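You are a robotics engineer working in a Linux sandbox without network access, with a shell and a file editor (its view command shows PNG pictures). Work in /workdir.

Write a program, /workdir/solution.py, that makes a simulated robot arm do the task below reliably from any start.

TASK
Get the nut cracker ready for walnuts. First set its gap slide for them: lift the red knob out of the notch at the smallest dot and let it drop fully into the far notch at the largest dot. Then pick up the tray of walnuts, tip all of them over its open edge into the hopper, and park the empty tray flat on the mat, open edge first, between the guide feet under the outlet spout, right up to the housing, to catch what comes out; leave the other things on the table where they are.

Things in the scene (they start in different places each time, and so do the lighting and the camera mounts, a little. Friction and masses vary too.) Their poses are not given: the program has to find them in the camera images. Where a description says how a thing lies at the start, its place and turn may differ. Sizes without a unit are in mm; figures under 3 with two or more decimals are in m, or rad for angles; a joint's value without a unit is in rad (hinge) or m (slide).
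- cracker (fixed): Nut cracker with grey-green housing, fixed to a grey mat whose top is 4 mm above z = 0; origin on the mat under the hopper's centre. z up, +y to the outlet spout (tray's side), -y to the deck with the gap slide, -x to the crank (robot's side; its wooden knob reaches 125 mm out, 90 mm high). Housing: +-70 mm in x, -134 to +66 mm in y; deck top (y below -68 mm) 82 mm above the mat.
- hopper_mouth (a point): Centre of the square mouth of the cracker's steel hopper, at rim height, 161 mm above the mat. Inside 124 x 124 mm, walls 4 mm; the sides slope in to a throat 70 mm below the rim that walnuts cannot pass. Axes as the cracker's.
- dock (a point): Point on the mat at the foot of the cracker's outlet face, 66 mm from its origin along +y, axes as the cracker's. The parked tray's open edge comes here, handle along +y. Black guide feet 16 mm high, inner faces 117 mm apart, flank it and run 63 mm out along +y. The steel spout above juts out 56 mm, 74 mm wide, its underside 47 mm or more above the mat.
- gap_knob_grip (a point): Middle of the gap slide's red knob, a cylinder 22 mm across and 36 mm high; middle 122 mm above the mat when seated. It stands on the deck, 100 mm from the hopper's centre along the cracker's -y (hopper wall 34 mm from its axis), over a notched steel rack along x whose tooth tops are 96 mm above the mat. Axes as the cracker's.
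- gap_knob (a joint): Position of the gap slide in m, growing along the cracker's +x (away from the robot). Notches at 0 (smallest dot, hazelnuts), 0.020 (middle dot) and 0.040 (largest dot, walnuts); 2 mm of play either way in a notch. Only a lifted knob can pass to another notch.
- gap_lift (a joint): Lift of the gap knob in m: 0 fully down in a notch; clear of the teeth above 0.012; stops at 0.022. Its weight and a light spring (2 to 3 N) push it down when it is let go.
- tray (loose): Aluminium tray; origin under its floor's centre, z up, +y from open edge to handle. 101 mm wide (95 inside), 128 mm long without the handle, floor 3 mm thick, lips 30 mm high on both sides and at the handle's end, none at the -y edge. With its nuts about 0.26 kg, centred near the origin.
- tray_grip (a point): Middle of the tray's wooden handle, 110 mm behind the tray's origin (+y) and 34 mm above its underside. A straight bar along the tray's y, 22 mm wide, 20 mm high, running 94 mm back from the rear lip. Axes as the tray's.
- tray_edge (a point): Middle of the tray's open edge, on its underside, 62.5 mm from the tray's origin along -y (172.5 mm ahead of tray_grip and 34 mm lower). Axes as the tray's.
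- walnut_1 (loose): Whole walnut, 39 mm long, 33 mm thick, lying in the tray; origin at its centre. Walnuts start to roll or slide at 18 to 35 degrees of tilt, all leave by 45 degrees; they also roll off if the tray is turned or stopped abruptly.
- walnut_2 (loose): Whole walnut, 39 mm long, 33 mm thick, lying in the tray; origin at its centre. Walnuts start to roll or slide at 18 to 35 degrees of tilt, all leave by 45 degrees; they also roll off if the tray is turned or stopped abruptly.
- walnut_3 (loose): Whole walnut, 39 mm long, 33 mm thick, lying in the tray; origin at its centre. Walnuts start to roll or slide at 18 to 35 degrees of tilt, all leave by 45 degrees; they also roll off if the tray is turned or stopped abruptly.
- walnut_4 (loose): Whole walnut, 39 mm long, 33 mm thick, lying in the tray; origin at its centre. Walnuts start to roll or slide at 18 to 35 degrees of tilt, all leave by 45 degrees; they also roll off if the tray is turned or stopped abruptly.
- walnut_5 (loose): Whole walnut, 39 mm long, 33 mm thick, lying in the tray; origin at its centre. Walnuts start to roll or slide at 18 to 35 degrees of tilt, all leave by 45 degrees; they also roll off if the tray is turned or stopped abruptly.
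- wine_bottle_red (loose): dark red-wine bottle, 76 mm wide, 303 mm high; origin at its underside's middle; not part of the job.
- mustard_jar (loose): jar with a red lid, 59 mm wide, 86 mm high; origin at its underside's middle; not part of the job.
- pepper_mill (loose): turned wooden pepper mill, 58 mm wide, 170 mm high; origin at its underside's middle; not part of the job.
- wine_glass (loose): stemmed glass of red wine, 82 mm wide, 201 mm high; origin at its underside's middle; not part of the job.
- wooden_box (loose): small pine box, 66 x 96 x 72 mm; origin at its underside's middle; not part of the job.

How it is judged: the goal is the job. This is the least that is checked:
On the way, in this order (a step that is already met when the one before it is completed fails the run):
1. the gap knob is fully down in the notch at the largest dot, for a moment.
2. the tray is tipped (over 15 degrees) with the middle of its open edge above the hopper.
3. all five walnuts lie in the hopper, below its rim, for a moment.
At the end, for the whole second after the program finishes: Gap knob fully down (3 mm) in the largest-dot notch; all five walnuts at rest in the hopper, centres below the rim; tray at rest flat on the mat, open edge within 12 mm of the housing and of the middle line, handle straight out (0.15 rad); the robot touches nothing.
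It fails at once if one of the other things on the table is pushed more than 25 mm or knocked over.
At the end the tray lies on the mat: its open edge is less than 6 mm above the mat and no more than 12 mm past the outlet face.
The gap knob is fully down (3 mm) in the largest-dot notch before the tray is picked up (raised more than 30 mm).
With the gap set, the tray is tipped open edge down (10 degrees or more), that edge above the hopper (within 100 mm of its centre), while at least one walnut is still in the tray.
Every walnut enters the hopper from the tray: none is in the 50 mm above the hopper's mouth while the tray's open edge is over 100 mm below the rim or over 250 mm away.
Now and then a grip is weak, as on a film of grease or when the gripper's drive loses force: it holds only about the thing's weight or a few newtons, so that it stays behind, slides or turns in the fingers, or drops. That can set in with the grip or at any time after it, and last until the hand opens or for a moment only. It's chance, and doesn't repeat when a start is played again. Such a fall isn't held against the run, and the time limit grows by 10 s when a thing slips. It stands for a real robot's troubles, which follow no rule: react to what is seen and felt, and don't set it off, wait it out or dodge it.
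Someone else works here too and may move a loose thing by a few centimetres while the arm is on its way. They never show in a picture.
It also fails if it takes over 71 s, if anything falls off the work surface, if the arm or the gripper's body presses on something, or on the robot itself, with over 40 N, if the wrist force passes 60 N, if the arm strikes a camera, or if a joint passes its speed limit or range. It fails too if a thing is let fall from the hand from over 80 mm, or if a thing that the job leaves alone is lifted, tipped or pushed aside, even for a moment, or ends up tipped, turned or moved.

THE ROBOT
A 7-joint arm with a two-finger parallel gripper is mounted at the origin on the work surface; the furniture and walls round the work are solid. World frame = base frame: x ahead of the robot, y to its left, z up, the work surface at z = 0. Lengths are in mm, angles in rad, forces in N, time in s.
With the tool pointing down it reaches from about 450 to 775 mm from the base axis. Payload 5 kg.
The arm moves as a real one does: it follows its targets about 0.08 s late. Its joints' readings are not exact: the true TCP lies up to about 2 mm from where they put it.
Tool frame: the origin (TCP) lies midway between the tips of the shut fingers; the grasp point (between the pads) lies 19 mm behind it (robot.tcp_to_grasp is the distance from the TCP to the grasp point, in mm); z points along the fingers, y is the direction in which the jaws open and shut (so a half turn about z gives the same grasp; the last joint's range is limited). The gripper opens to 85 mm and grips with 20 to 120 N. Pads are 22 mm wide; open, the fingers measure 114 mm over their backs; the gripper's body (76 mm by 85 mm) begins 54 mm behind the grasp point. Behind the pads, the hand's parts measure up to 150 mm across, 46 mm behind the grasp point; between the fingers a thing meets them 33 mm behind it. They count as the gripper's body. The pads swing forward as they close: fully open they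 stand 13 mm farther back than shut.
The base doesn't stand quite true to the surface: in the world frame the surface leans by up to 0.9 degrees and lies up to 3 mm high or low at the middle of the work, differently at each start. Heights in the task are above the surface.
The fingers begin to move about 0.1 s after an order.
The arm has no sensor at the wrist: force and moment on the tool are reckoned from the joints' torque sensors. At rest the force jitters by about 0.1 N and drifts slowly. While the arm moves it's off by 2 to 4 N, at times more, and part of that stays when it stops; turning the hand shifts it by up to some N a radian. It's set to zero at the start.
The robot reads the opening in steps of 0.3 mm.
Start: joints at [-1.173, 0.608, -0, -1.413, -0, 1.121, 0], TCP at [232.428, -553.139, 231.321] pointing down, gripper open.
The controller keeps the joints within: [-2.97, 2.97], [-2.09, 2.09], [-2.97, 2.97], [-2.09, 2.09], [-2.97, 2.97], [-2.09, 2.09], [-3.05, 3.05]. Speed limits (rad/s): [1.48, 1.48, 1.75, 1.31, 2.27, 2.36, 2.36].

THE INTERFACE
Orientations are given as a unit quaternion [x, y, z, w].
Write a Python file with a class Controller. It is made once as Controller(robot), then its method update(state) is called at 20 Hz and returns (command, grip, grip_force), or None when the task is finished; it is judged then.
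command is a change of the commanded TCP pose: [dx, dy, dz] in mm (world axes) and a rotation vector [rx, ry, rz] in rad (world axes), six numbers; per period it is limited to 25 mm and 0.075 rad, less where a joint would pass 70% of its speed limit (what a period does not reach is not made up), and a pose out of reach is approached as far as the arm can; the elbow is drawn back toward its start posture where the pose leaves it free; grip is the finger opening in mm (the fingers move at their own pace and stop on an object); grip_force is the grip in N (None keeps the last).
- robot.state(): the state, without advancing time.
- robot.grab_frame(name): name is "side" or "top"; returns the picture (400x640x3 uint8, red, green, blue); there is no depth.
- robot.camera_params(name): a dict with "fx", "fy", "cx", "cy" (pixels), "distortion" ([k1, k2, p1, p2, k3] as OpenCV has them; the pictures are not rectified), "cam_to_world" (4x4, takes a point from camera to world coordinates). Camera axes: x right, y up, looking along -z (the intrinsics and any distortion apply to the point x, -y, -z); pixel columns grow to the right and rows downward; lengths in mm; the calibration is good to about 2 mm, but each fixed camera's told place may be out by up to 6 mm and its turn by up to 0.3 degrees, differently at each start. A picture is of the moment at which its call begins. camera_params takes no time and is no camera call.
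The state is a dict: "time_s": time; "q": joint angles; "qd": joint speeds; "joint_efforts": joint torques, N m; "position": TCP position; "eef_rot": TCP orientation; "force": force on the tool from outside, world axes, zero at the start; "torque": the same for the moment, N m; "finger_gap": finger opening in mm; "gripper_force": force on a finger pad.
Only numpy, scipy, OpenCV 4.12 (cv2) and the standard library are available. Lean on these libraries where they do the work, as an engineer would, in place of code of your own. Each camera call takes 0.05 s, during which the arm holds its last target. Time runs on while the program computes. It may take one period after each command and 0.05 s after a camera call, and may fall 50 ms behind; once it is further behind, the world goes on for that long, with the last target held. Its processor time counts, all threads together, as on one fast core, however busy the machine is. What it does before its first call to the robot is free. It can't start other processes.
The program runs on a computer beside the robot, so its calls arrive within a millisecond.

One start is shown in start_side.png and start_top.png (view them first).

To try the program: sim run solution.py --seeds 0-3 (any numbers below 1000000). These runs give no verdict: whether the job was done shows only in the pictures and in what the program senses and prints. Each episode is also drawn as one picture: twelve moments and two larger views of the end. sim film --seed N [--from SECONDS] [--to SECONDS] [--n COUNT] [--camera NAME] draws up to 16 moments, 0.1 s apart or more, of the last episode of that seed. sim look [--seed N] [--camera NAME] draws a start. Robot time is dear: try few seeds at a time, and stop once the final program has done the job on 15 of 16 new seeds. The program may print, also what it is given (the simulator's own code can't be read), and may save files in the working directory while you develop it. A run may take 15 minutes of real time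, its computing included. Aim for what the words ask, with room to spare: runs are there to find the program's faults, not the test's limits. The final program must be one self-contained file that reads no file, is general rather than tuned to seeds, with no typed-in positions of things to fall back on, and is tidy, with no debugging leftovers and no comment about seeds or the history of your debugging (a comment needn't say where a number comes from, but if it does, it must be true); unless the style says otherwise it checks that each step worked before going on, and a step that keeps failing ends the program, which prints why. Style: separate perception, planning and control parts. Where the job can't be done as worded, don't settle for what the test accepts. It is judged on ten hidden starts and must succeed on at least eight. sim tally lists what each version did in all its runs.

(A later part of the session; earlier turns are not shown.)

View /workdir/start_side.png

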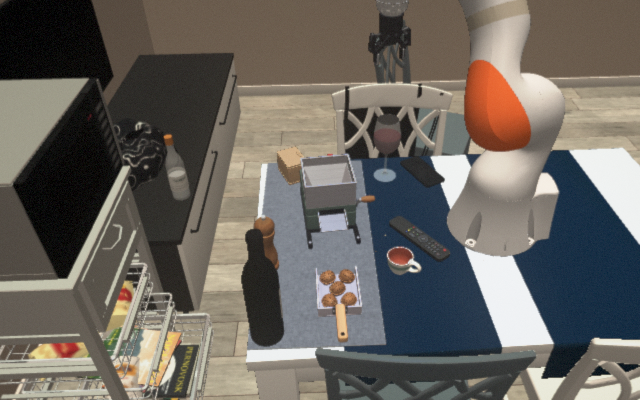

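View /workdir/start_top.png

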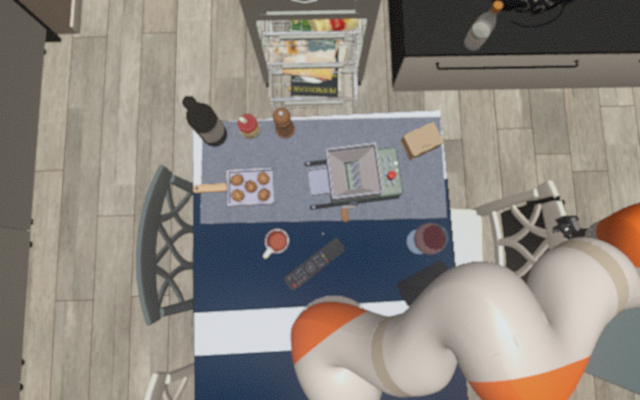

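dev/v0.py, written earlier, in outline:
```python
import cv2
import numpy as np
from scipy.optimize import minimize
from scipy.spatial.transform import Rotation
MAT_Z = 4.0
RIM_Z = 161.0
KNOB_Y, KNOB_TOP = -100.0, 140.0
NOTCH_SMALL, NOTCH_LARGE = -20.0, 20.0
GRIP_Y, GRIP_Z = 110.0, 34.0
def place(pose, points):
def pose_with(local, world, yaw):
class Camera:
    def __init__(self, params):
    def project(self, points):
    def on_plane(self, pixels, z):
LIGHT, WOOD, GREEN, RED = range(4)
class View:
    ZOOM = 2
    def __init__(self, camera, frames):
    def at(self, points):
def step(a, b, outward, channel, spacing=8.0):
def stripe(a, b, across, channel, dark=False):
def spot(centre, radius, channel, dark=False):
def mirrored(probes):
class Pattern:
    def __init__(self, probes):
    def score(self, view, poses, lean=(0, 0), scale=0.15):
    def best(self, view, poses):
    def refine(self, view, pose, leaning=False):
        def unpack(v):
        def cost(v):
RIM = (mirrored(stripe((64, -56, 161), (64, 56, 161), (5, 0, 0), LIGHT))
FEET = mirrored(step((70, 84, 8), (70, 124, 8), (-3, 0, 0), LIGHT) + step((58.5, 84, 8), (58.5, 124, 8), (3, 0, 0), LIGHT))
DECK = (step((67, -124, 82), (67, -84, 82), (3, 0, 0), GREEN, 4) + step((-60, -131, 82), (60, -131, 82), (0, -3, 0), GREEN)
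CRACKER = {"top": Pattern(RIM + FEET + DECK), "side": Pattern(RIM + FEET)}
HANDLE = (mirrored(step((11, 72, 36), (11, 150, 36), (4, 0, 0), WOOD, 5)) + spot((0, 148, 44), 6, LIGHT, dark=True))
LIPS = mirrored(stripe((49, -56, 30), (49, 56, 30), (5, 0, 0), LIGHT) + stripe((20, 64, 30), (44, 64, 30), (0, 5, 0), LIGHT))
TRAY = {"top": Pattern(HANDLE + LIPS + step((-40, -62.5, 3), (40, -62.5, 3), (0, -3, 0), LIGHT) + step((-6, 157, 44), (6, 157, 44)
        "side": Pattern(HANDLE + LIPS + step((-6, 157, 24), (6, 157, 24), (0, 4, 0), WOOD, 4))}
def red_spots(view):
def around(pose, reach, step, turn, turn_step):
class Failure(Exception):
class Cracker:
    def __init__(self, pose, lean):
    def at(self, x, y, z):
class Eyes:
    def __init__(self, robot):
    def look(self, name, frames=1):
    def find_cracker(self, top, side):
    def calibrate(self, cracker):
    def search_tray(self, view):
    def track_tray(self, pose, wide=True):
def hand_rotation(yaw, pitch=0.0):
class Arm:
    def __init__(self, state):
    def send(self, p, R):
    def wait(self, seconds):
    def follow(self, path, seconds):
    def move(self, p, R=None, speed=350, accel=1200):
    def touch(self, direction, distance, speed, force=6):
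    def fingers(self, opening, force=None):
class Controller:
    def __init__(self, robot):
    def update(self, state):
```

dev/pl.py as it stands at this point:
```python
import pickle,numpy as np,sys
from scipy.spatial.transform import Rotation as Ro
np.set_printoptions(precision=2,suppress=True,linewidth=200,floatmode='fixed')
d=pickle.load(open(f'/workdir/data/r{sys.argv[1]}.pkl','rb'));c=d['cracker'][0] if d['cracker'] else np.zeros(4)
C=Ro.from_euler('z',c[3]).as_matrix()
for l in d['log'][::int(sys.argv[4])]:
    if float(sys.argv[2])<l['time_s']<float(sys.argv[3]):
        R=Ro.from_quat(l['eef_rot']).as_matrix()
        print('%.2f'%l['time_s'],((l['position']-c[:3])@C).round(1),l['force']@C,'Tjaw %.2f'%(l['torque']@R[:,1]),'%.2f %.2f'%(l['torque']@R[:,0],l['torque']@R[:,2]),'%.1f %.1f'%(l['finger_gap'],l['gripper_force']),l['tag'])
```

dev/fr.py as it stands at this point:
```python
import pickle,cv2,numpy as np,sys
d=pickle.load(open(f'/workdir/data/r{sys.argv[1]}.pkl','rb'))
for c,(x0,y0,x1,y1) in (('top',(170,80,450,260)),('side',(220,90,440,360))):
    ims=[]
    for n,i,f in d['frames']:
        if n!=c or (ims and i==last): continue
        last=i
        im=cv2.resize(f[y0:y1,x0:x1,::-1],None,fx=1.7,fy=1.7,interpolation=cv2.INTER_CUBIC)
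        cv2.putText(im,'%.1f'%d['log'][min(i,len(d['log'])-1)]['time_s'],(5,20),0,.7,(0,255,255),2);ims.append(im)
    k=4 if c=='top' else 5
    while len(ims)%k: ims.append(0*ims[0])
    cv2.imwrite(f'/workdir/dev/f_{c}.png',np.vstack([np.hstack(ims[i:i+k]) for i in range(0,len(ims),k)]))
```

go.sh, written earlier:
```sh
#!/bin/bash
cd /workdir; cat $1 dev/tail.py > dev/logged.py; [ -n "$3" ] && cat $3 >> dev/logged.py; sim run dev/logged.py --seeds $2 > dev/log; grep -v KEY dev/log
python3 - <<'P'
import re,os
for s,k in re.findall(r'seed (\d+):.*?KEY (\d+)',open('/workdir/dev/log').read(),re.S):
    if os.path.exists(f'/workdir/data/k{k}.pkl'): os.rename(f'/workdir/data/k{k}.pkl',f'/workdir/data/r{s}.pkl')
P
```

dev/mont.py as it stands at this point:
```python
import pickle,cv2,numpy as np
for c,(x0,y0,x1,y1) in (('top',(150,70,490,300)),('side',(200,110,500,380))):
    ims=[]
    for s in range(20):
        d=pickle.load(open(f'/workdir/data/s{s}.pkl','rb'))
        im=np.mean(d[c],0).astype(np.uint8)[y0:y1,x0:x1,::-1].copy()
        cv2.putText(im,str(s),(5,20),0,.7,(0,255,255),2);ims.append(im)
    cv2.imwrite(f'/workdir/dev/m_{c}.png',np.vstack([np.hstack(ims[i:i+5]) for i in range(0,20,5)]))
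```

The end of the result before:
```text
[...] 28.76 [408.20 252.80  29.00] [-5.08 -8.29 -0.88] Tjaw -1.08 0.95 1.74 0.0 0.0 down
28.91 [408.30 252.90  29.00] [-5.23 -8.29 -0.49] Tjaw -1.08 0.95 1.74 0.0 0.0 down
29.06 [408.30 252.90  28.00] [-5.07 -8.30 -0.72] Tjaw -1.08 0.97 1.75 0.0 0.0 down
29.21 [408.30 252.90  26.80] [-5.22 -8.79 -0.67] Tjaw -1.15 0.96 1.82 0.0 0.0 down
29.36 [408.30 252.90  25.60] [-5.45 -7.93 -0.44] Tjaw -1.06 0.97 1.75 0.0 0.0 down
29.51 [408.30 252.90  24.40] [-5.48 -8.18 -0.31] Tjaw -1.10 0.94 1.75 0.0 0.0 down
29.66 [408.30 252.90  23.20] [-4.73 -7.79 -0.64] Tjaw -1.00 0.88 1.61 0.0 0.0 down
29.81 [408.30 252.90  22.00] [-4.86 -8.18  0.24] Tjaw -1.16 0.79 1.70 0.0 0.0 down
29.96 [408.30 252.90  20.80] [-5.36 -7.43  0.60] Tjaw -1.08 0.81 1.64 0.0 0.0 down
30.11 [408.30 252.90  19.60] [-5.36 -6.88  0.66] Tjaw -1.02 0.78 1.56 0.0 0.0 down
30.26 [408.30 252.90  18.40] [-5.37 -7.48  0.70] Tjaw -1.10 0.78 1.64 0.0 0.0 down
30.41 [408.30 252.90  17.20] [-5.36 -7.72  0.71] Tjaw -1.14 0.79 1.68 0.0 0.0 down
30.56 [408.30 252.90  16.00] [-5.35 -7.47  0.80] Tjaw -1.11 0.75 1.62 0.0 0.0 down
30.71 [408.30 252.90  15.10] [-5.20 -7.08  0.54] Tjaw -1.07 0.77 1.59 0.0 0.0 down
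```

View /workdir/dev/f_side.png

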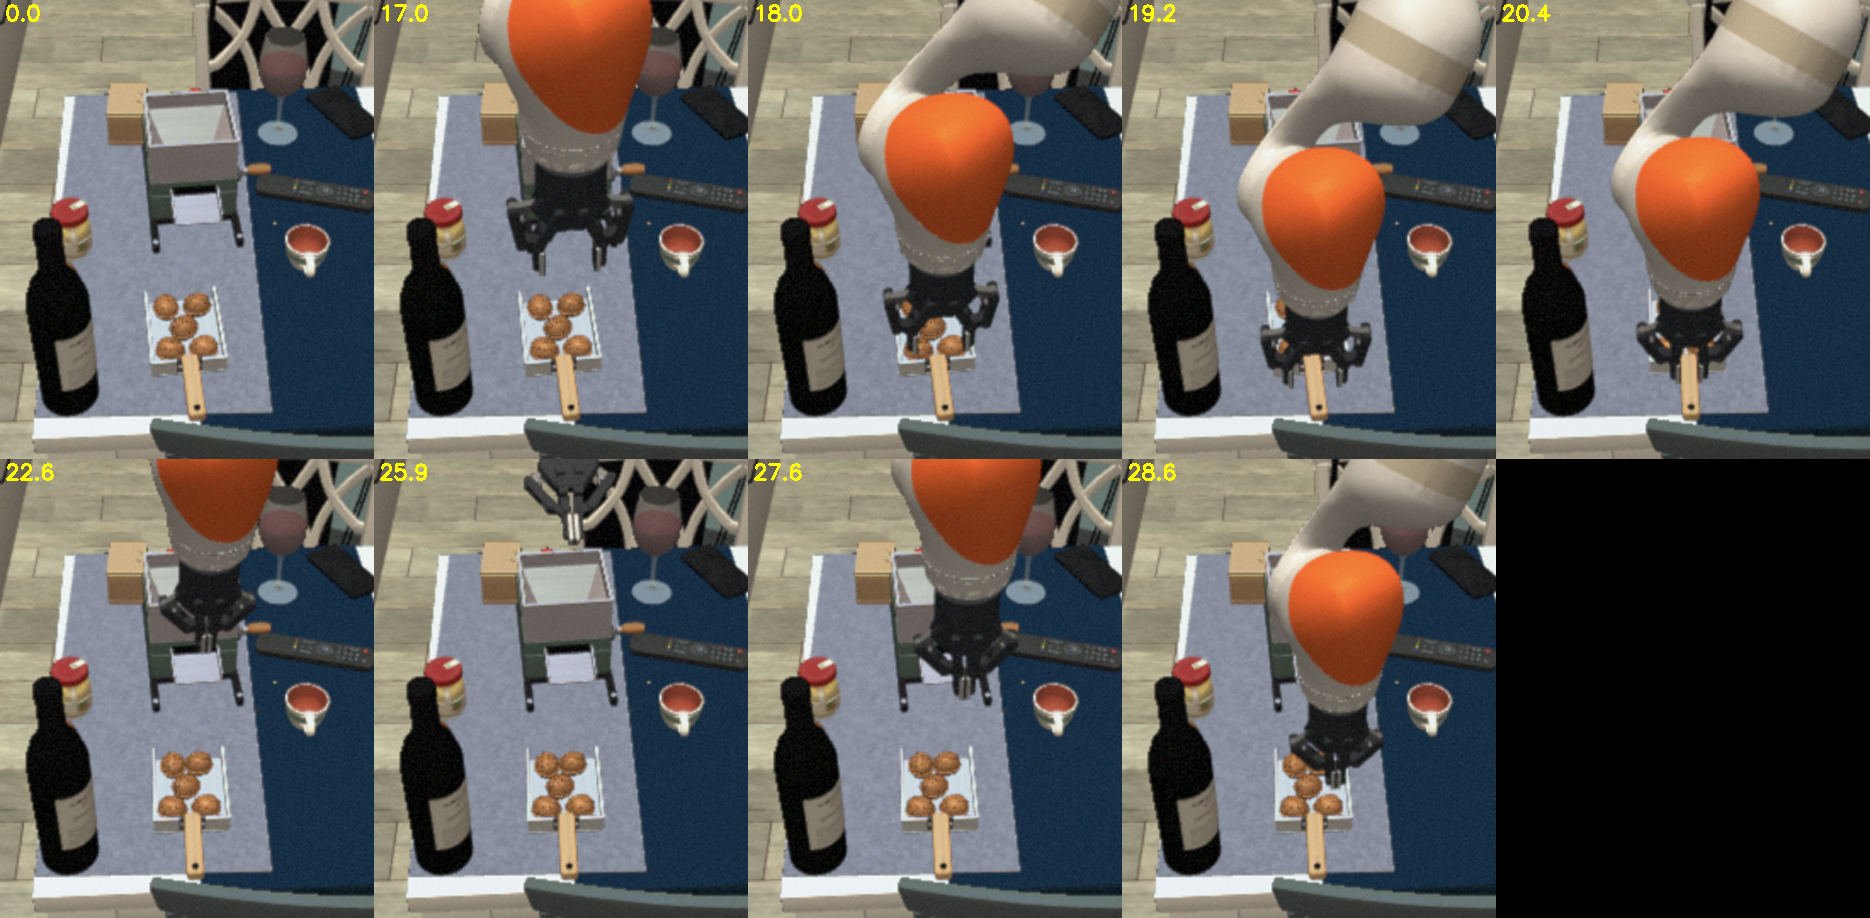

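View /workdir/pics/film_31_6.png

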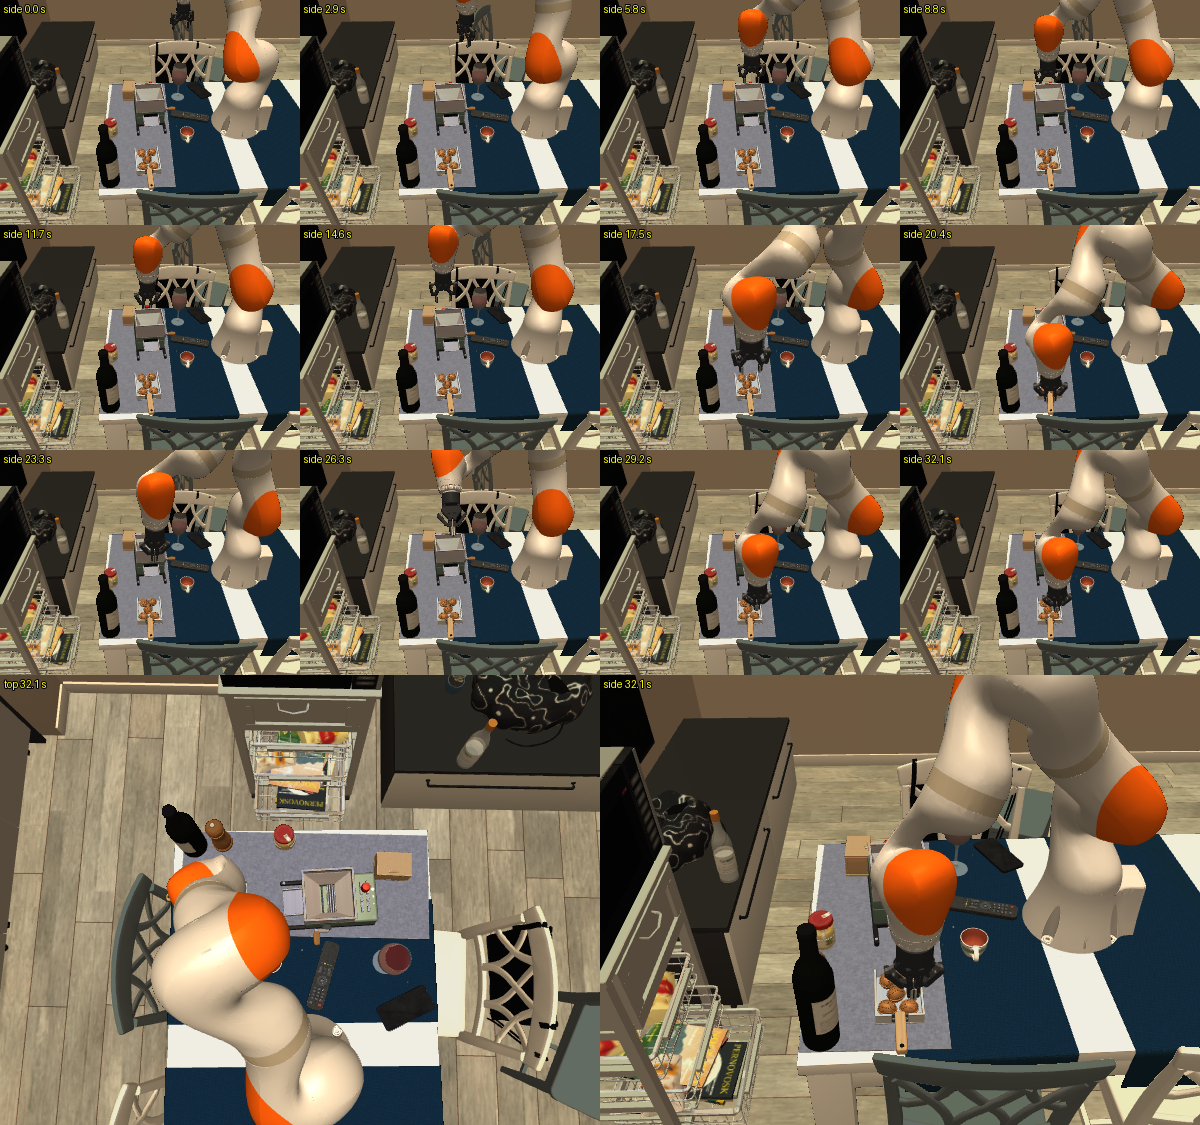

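```bash
cd /workdir; cat > dev/t2.py <<'E'
import sys,pickle; sys.path.insert(0,'dev')
from v0 import *
ims=[]
for s in (2,3,4,5,7,8,9,10,11):
    d=pickle.load(open(f'data/r{s}.pkl','rb'))
    cam=Camera(d['params']['top']); cam.origin=d['cams']['top'][3]
    fr=[f for n,i,f in d['frames'] if n=='top']
    c=d['cracker'][0]; row=[]
    for f in (fr[-4],fr[-1]):
        V=View(cam,[f]); X,Y=np.meshgrid(np.arange(-100,100,1.),np.arange(-140,140,1.))
        px=cam.project(place(c,np.stack([X,Y,0*X+125],-1))).astype(np.float32)
        row.append(cv2.remap(V.rgb,px,None,cv2.INTER_CUBIC)[...,::-1].clip(0,255).astype(np.uint8))
    m=cv2.remap(V.maps[WOOD]+V.maps[RED],px,None,cv2.INTER_CUBIC)
    row.append(cv2.cvtColor((m*255+50).clip(0,255).astype(np.uint8),cv2.COLOR_GRAY2BGR))
    print(s,[(m[80:200,40:160]>t).sum() for t in (.3,.4,.5)])
    ims.append(np.vstack(row))
cv2.imwrite('dev/a.png',np.hstack(ims))
ims=[]
for s in range(20):
    d=pickle.load(open(f'data/s{s}.pkl','rb'))
    class Rb:
        def camera_params(s,n): return d[n+'_p']
    E=Eyes(Rb()); T=View(E.cameras['top'],d['top']);S=View(E.cameras['side'],d['side'])
    E.find_cracker(T,S); c=E.sightings['top']; t=E.search_tray(T)
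    Y,X=np.meshgrid(np.arange(480,-280,-2.),np.arange(720,220,-2.))
    im=cv2.remap(T.rgb,T.camera.project(np.stack([X,Y,0*X+4],-1)).astype(np.float32),None,cv2.INTER_CUBIC)[...,::-1].clip(0,255).astype(np.uint8).copy()
    def poly(p,pts,col):
        w=place(p,np.c_[np.array(pts),np.zeros(len(pts))]); cv2.polylines(im,[np.c_[(480-w[:,1])/2,(720-w[:,0])/2].astype(np.int32)],True,col)
    hand=[(-70,75),(-42,52),(42,52),(70,75),(70,113),(42,136),(-42,136),(-70,113)]
    poly(t,hand,(0,255,255)); st=pose_with((0,-62.5,0),c.at(0,142,0),c.yaw)
    poly(st,hand,(0,0,255)); poly(st,[(-50,-62),(50,-62),(50,65),(11,65),(11,157),(-11,157),(-11,65),(-50,65)],(0,0,255))
    cv2.putText(im,str(s),(5,20),0,.7,(0,255,255),2);ims.append(im)
cv2.imwrite('dev/b.png',np.vstack([np.hstack(ims[i:i+5]) for i in range(0,20,5)]))
E
python3 dev/t2.py
```

View /workdir/dev/a.png

View /workdir/dev/b.png

```text
2 [np.int64(5126), np.int64(4679), np.int64(4274)]
3 [np.int64(5091), np.int64(4657), np.int64(4262)]
4 [np.int64(5064), np.int64(4736), np.int64(4427)]
5 [np.int64(4632), np.int64(4295), np.int64(4006)]
7 [np.int64(4914), np.int64(4594), np.int64(4296)]
8 [np.int64(5125), np.int64(4717), np.int64(4270)]
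9 [np.int64(4792), np.int64(4453), np.int64(4127)]
10 [np.int64(4749), np.int64(4350), np.int64(3941)]
11 [np.int64(5058), np.int64(4659), np.int64(4308)]
```

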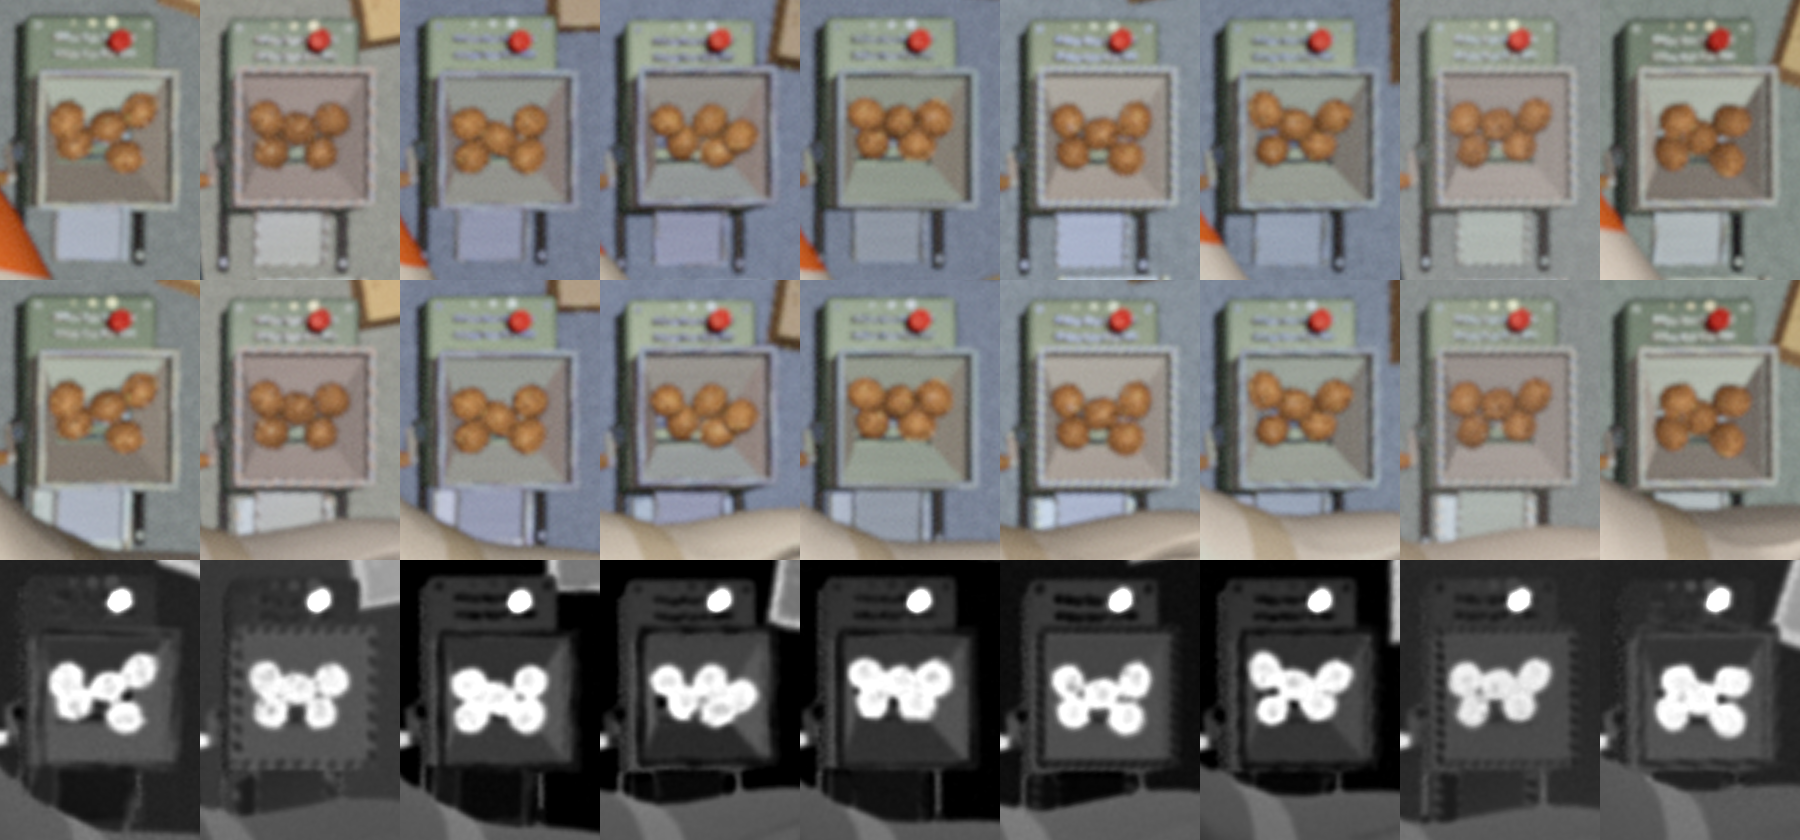

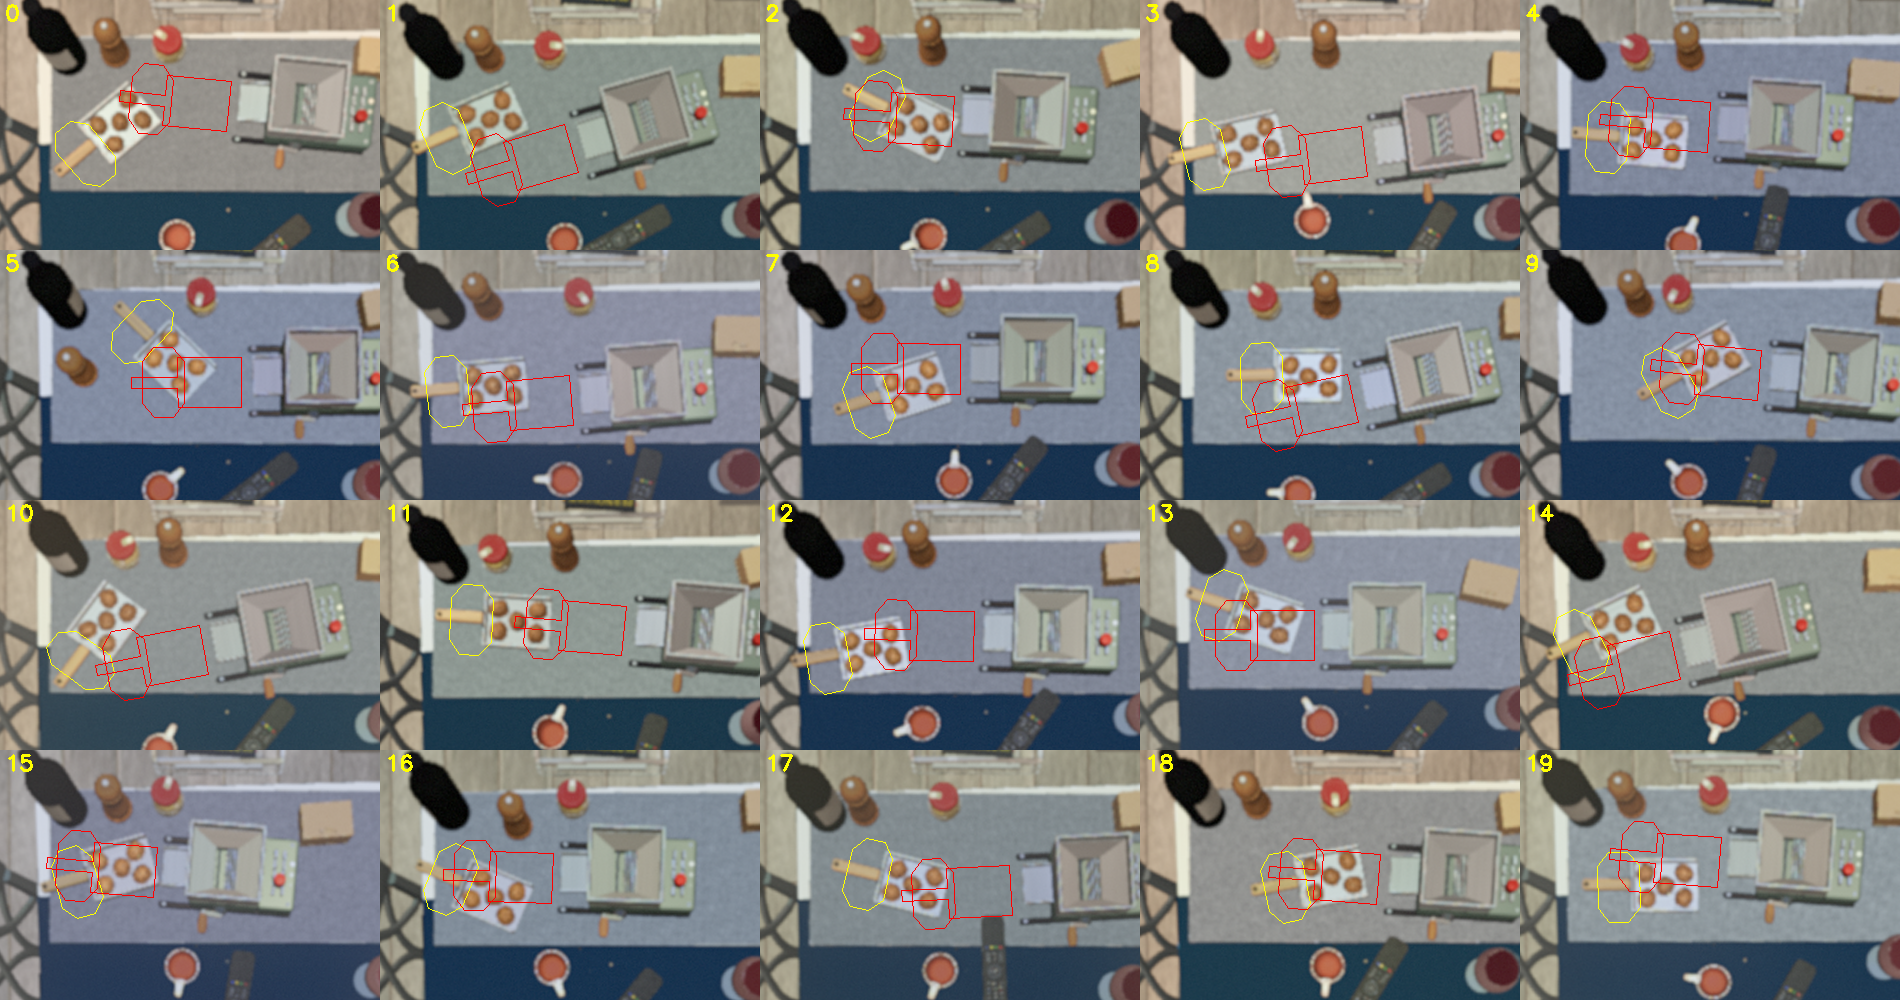

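```bash
cd /workdir; cat > dev/inj.py <<'E'
_B2=Controller
class Controller(_B2):
    t0=None
    def update(s,st):
        x=s._r.camera_params('top')['cam_to_world'][0,3]
        tilt=np.arccos(-Rotation.from_quat(st['eef_rot']).as_matrix()[2,2]); z=st['position'][2]
        mode=MODE[s._key]
        hit={0:s.tag=='lift' and z>110,1:s.tag=='pour',2:s.tag=='pour' and tilt>.5,3:s.tag=='back' and tilt<.02}[mode]
        if s.t0 is None and hit: s.t0=st['time_s']; print('inject',mode,s.t0)
        if s.t0 is None: return super().update(st)
        if st['time_s']>s.t0+1.5: return None
        print('%.1f/%.1f'%(st['finger_gap'],st['gripper_force']),end=' ')
        return np.zeros(6),21.7,20
E
python3 - <<'E'
import pickle
m={int(pickle.load(open(f'/workdir/data/s{s}.pkl','rb'))['top_p']['cam_to_world'][0,3]*1e4):i for i,s in enumerate((13,12,14,15))}
open('/workdir/dev/inj.py','a').write(f'MODE={m}\n')
E
dev/go.sh dev/v0.py 12-15 dev/inj.py | grep -v track; python3 - <<'E'
import cv2,glob,numpy as np
ims=[cv2.imread(sorted(glob.glob(f'/workdir/pics/film_*_{s}.png'))[-1])[675:] for s in (13,12,14,15)]
cv2.imwrite('/workdir/dev/a.png',np.vstack([np.hstack([i[80:380,130:480],i[80:380,730:1080]]) for i in ims]))
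E
```

View /workdir/dev/a.png

```text
seed 12: ran (25.6 s, 0.5 s of it while the program computed)
  peaks (forces smoothed over 0.04 s; joint_speed as a share of its limit): {'wrist_N': 23.72, 'joint_speed': 0.42}
  printed:
    dx,dy -0.5306998838278609 -2.5645494540557863 [array([-1.922,  3.796,  0.   , -0.   ]), array([ 3.128, -0.363,  0.   ,  0.   ])]
    tray [4.22916021e+02 2.48344862e+02 4.00000000e+00 1.87524202e-01]
    21.096999999999998
    slide None
    notch -1.838831148690815
    19.940999999999995
    inject 1 22.75
    0.0/0.0 0.0/0.0 0.0/0.0 5.8/0.0 13.3/0.0 20.5/0.0 21.7/0.0 21.7/0.0 21.7/0.0 21.7/0.0 21.7/0.0 21.7/0.0 21.7/0.0 21.7/0.0 21.7/0.0 21.7/0.0 21.7/0.0 21.7/0.0 21.7/0.0 21.7/0.0 21.7/0.0 21.7/0.0 21.7/0.0 21.7/0.0 21.7/0.0 21.7/0.0 21.7/0.0 21.7/0.0 21.7/0.0 21.7/0.0 21.7/0.0 
seed 13: ran (23.43 s, 0.53 s of it while the program computed)
  peaks (forces smoothed over 0.04 s; joint_speed as a share of its limit): {'wrist_N': 23.47, 'joint_speed': 0.43}
  printed:
    dx,dy -1.6028960578289286 -1.3474975009763026 [array([ 7.557e+00,  3.200e+00,  0.000e+00, -4.000e-03]), array([-4.370e+00, -2.938e+00,  0.000e+00,  4.000e-03])]
    tray [ 4.72163153e+02  2.23606104e+02  4.00000000e+00 -3.17795981e-01]
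    21.096999999999998
    slide None
    notch -1.8402144322519582
    20.229999999999997
    inject 0 20.5833
    0.0/0.0 0.0/0.0 0.0/0.0 5.8/0.0 13.3/0.0 20.5/0.0 21.7/0.0 21.7/0.0 21.7/0.0 21.7/0.0 21.7/0.0 21.7/0.0 21.7/0.0 21.7/0.0 21.7/0.0 21.7/0.0 21.7/0.0 21.7/0.0 21.7/0.0 21.7/0.0 21.7/0.0 21.7/0.0 21.7/0.0 21.7/0.0 21.7/0.0 21.7/0.0 21.7/0.0 21.7/0.0 21.7/0.0 21.7/0.0 21.7/0.0 
seed 14: ran (26.55 s, 0.6 s of it while the program computed)
  peaks (forces smoothed over 0.04 s; joint_speed as a share of its limit): {'wrist_N': 20.28, 'joint_speed': 0.41}
  printed:
    dx,dy -1.724475601391525 -5.133732645508179 [array([-3.289e+00,  6.707e+00,  0.000e+00,  3.000e-03]), array([ 4.386e+00,  2.310e+00,  0.000e+00, -3.000e-03])]
    tray [4.74415271e+02 2.66452957e+02 4.00000000e+00 4.45174642e-01]
    21.096999999999998
    slide None
    notch -1.8349922383201722
    19.940999999999995
    inject 2 23.7
    19.7/126.0 19.7/125.2 19.7/126.0 21.7/16.9 21.7/13.8 21.7/13.7 21.7/13.7 21.7/13.7 21.7/13.7 21.7/13.7 21.7/13.7 21.7/13.7 21.7/13.7 21.7/13.7 21.7/13.7 21.7/13.7 21.7/13.7 21.7/13.7 21.7/13.7 21.7/13.7 21.7/13.7 21.7/13.7 21.7/13.7 21.7/13.7 21.7/13.7 21.7/13.7 21.7/13.7 21.7/13.7 21.7/13.7 21.7/13.7 21.7/13.7 
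seed 15: ran (29.24 s, 0.49 s of it while the program computed)
  peaks (forces smoothed over 0.04 s; joint_speed as a share of its limit): {'wrist_N': 18.53, 'joint_speed': 0.6}
  printed:
    dx,dy 1.7511335109861434 -6.001532643113714 [array([-8.620e-01,  3.035e+00,  0.000e+00,  1.000e-03]), array([-1.6420e+00,  1.3336e+01,  0.0000e+00, -1.0000e-03])]
    tray [4.82980154e+02 2.32455583e+02 4.00000000e+00 2.81536286e-01]
    21.096999999999998
    slide None
    notch -1.93506546531815
    20.229999999999997
    inject 3 26.3917
    19.9/125.8 19.9/125.8 19.9/125.8 21.7/17.8 21.7/14.9 21.7/14.8 21.7/14.8 21.7/14.8 21.7/14.8 21.7/14.8 21.7/14.8 21.7/14.8 21.7/14.8 21.7/14.8 21.7/14.8 21.7/14.8 21.7/14.8 21.7/14.8 21.7/14.8 21.7/14.8 21.7/14.8 21.7/14.8 21.7/14.8 21.7/14.8 21.7/14.8 21.7/14.8 21.7/14.8 21.7/14.8 21.7/14.8 21.7/14.8 21.7/14.8 
seed 12 drawn, picture: /workdir/pics/film_35_12.png
seed 13 drawn, picture: /workdir/pics/film_35_13.png
seed 14 drawn, picture: /workdir/pics/film_35_14.png
seed 15 drawn, picture: /workdir/pics/film_35_15.png
4 run
```

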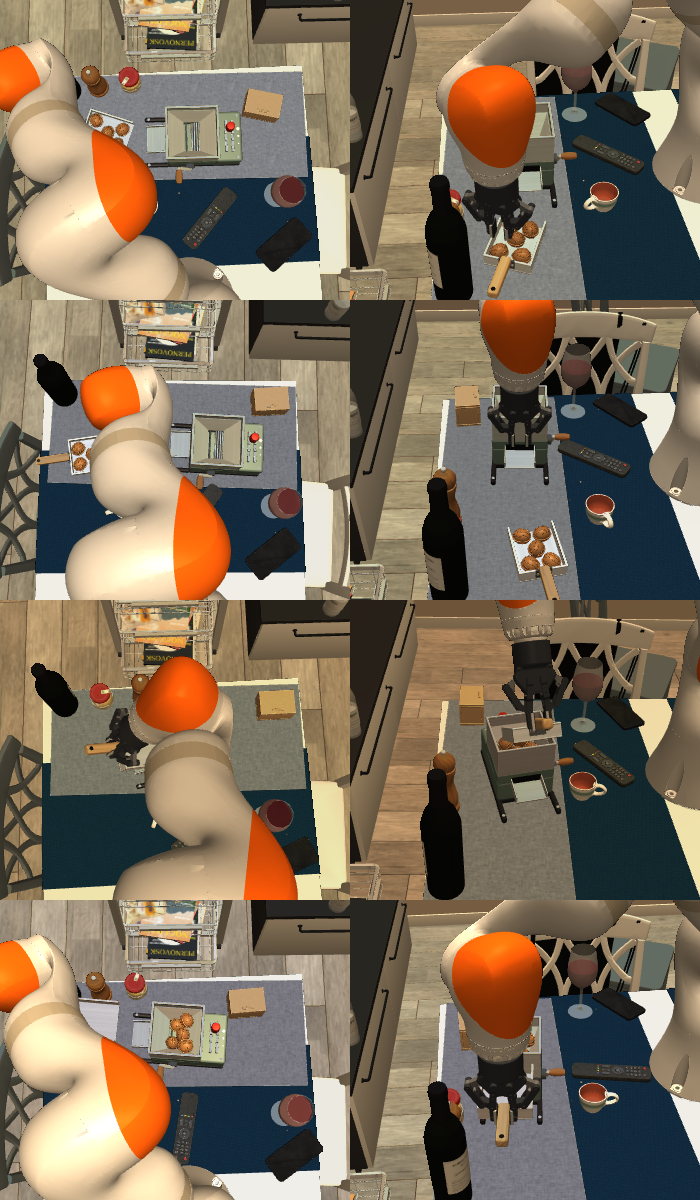

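```bash
cd /workdir; python3 dev/pl.py 12 18.6 21.3 1 | cut -c1-110; echo;  python3 dev/pl.py 13 18.2 20.6 1| cut -c1-110; echo; python3 dev/pl.py 6 19.6 20.9 1; python3 dev/fr.py 13; sim film --seed 13 --from 18.5 --to 20.3 --n 4 --camera top
```

View /workdir/dev/f_side.png

```text


19.61 [437.80 344.30  21.00] [-3.53 -5.69  0.89] Tjaw -0.93 0.42 1.19 27.7 0.0 grip
19.66 [437.90 344.40  21.10] [-2.38 -5.23  7.71] Tjaw -1.00 0.48 1.39 21.1 75.1 grip
19.71 [437.80 344.40  21.20] [-4.23 -6.49  8.56] Tjaw -1.28 0.58 1.29 20.5 114.0 grip
19.76 [437.80 344.40  21.20] [-4.36 -6.48  8.75] Tjaw -1.26 0.59 1.29 20.5 114.0 grip
19.81 [437.80 344.40  21.20] [-4.42 -6.50  8.51] Tjaw -1.25 0.58 1.29 20.5 114.0 grip
19.86 [437.90 344.40  21.10] [-3.42 -4.86  2.89] Tjaw -0.82 0.66 1.25 20.2 120.4 grip
19.91 [437.80 344.40  21.10] [-4.01 -5.74  2.88] Tjaw -0.93 0.63 1.17 21.1 63.5 grip
19.96 [437.80 344.30  21.00] [-3.51 -5.59  2.52] Tjaw -0.92 0.57 1.17 21.7 21.0 lift
20.01 [437.70 344.30  21.20] [-3.82 -5.68  0.19] Tjaw -0.94 0.58 1.16 21.7 17.3 lift
20.06 [437.60 344.20  22.10] [-3.75 -4.85 -2.72] Tjaw -0.72 0.60 1.08 21.7 16.5 lift
20.11 [437.60 344.20  24.70] [-4.03 -5.33 -2.18] Tjaw -0.79 0.68 1.19 21.7 15.0 lift
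20.16 [437.60 344.20  28.50] [-4.24 -5.21 -0.45] Tjaw -0.84 0.63 1.18 21.7 13.2 lift
20.21 [437.70 344.30  32.20] [-4.73 -5.84  1.20] Tjaw -0.94 0.71 1.32 21.7 11.7 lift
20.26 [437.80 344.40  34.70] [-5.15 -5.54  1.28] Tjaw -0.89 0.76 1.34 21.7 10.9 lift
20.31 [437.80 344.40  35.70] [-5.56 -6.56  0.29] Tjaw -1.04 0.82 1.51 21.7 14.9 lift
20.36 [437.80 344.40  35.90] [-5.44 -6.33 -0.61] Tjaw -0.95 0.82 1.52 21.7 16.4 lift
20.41 [437.70 344.30  36.00] [-5.39 -6.11 -0.69] Tjaw -0.92 0.80 1.51 21.7 16.4 lift
20.56 [437.70 344.30  36.10] [-5.40 -6.58 -0.88] Tjaw -1.05 0.73 1.55 21.7 16.4 lift
20.61 [437.60 344.20  37.10] [-5.49 -7.15 -2.36] Tjaw -1.07 0.78 1.56 21.7 16.4 lift
20.66 [437.60 344.10  39.90] [-4.80 -6.86 -3.12] Tjaw -0.98 0.75 1.45 21.4 16.4 lift
20.71 [437.60 344.10  44.80] [-4.86 -6.19 -3.50] Tjaw -0.80 0.80 1.35 21.4 16.4 lift
20.76 [437.60 344.20  51.90] [-5.24 -7.01 -2.61] Tjaw -0.95 0.84 1.48 20.5 15.0 lift
20.81 [437.60 344.30  60.70] [-4.80 -6.14 -2.11] Tjaw -0.72 0.88 1.36 12.4 0.0 lift
20.86 [437.70 344.40  71.00] [-5.73 -7.75 -0.84] Tjaw -1.06 0.88 1.69 4.3 0.0 lift
picture: /workdir/pics/part_0_13.png
Traceback (most recent call last):
  File "/workdir/dev/pl.py", line 4, in <module>
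    d=pickle.load(open(f'/workdir/data/r{sys.argv[1]}.pkl','rb'));c=d['cracker'][0] if d['cracker'] else np.zeros(4)
                  ~~~~^^^^^^^^^^^^^^^^^^^^^^^^^^^^^^^^^^^^^^^^^^
FileNotFoundError: [Errno 2] No such file or directory: '/workdir/data/r12.pkl'
Traceback (most recent call last):
  File "/workdir/dev/pl.py", line 4, in <module>
    d=pickle.load(open(f'/workdir/data/r{sys.argv[1]}.pkl','rb'));c=d['cracker'][0] if d['cracker'] else np.zeros(4)
                  ~~~~^^^^^^^^^^^^^^^^^^^^^^^^^^^^^^^^^^^^^^^^^^
FileNotFoundError: [Errno 2] No such file or directory: '/workdir/data/r13.pkl'
Traceback (most recent call last):
  File "/workdir/dev/fr.py", line 2, in <module>
    d=pickle.load(open(f'/workdir/data/r{sys.argv[1]}.pkl','rb'))
                  ~~~~^^^^^^^^^^^^^^^^^^^^^^^^^^^^^^^^^^^^^^^^^^
FileNotFoundError: [Errno 2] No such file or directory: '/workdir/data/r13.pkl'
```

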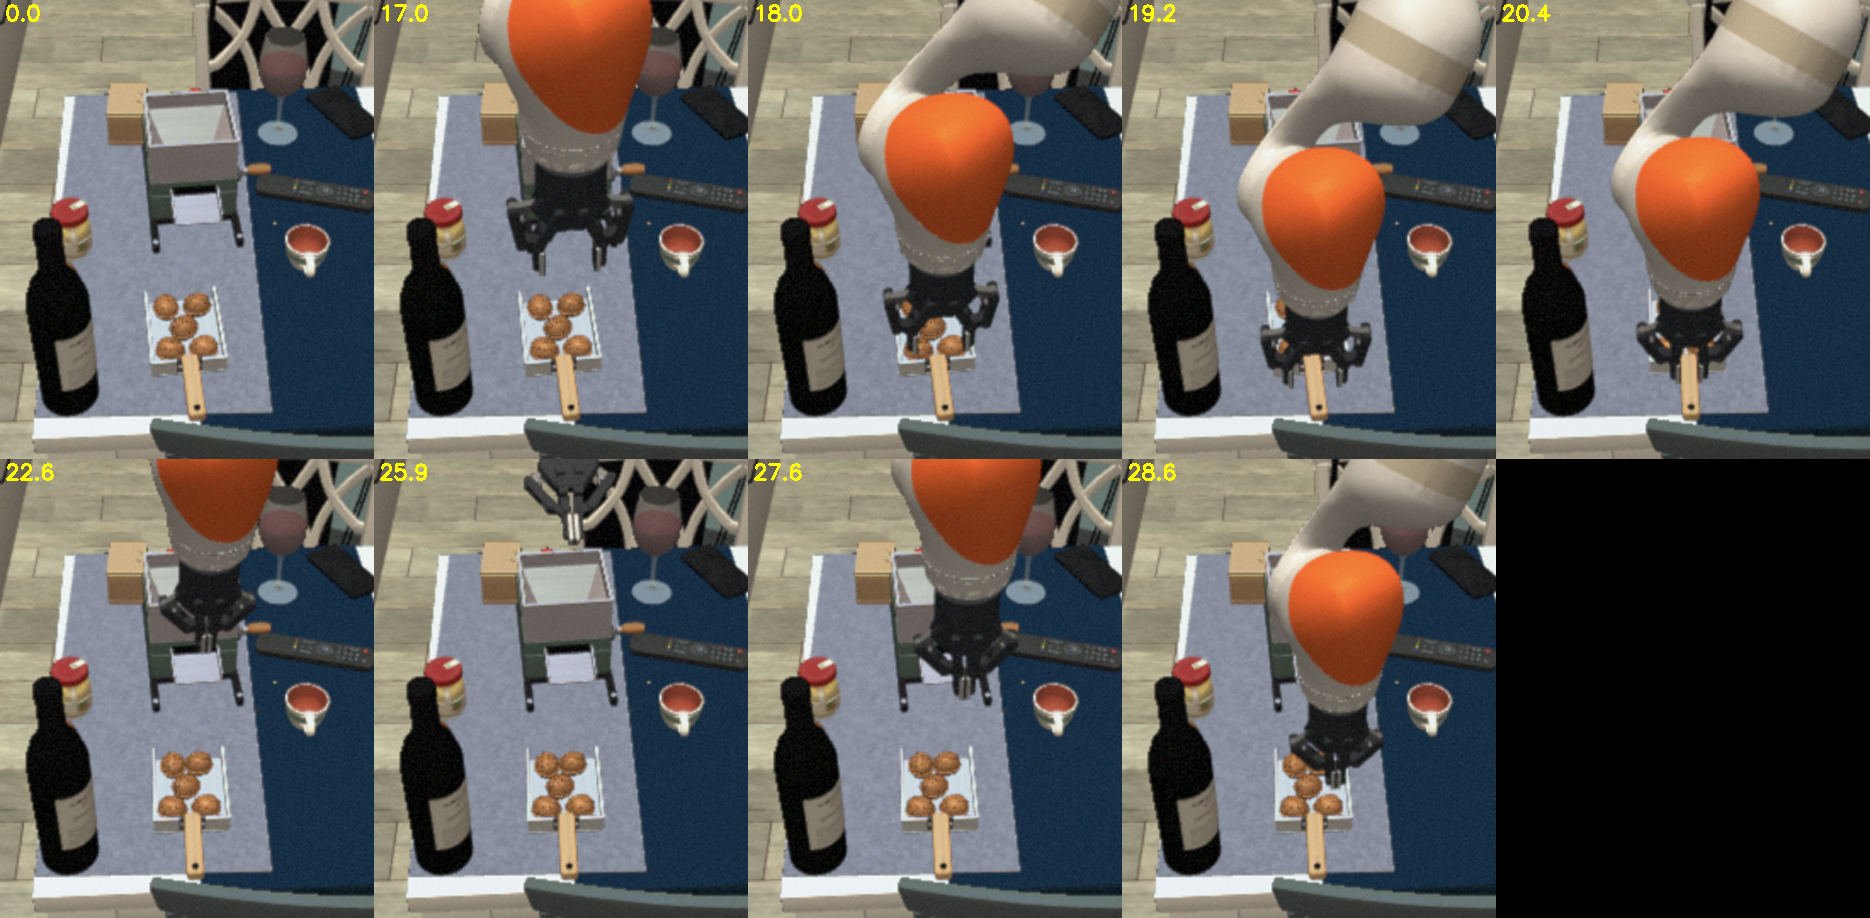

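```bash
cd /workdir; sim film --seed 13 --from 18.6 --to 20.8 --n 12 --camera side;  sim film --seed 12 --from 19.2 --to 21.4 --n 12 --camera side
```

```text
picture: /workdir/pics/part_1_13.png
picture: /workdir/pics/part_2_12.png
```

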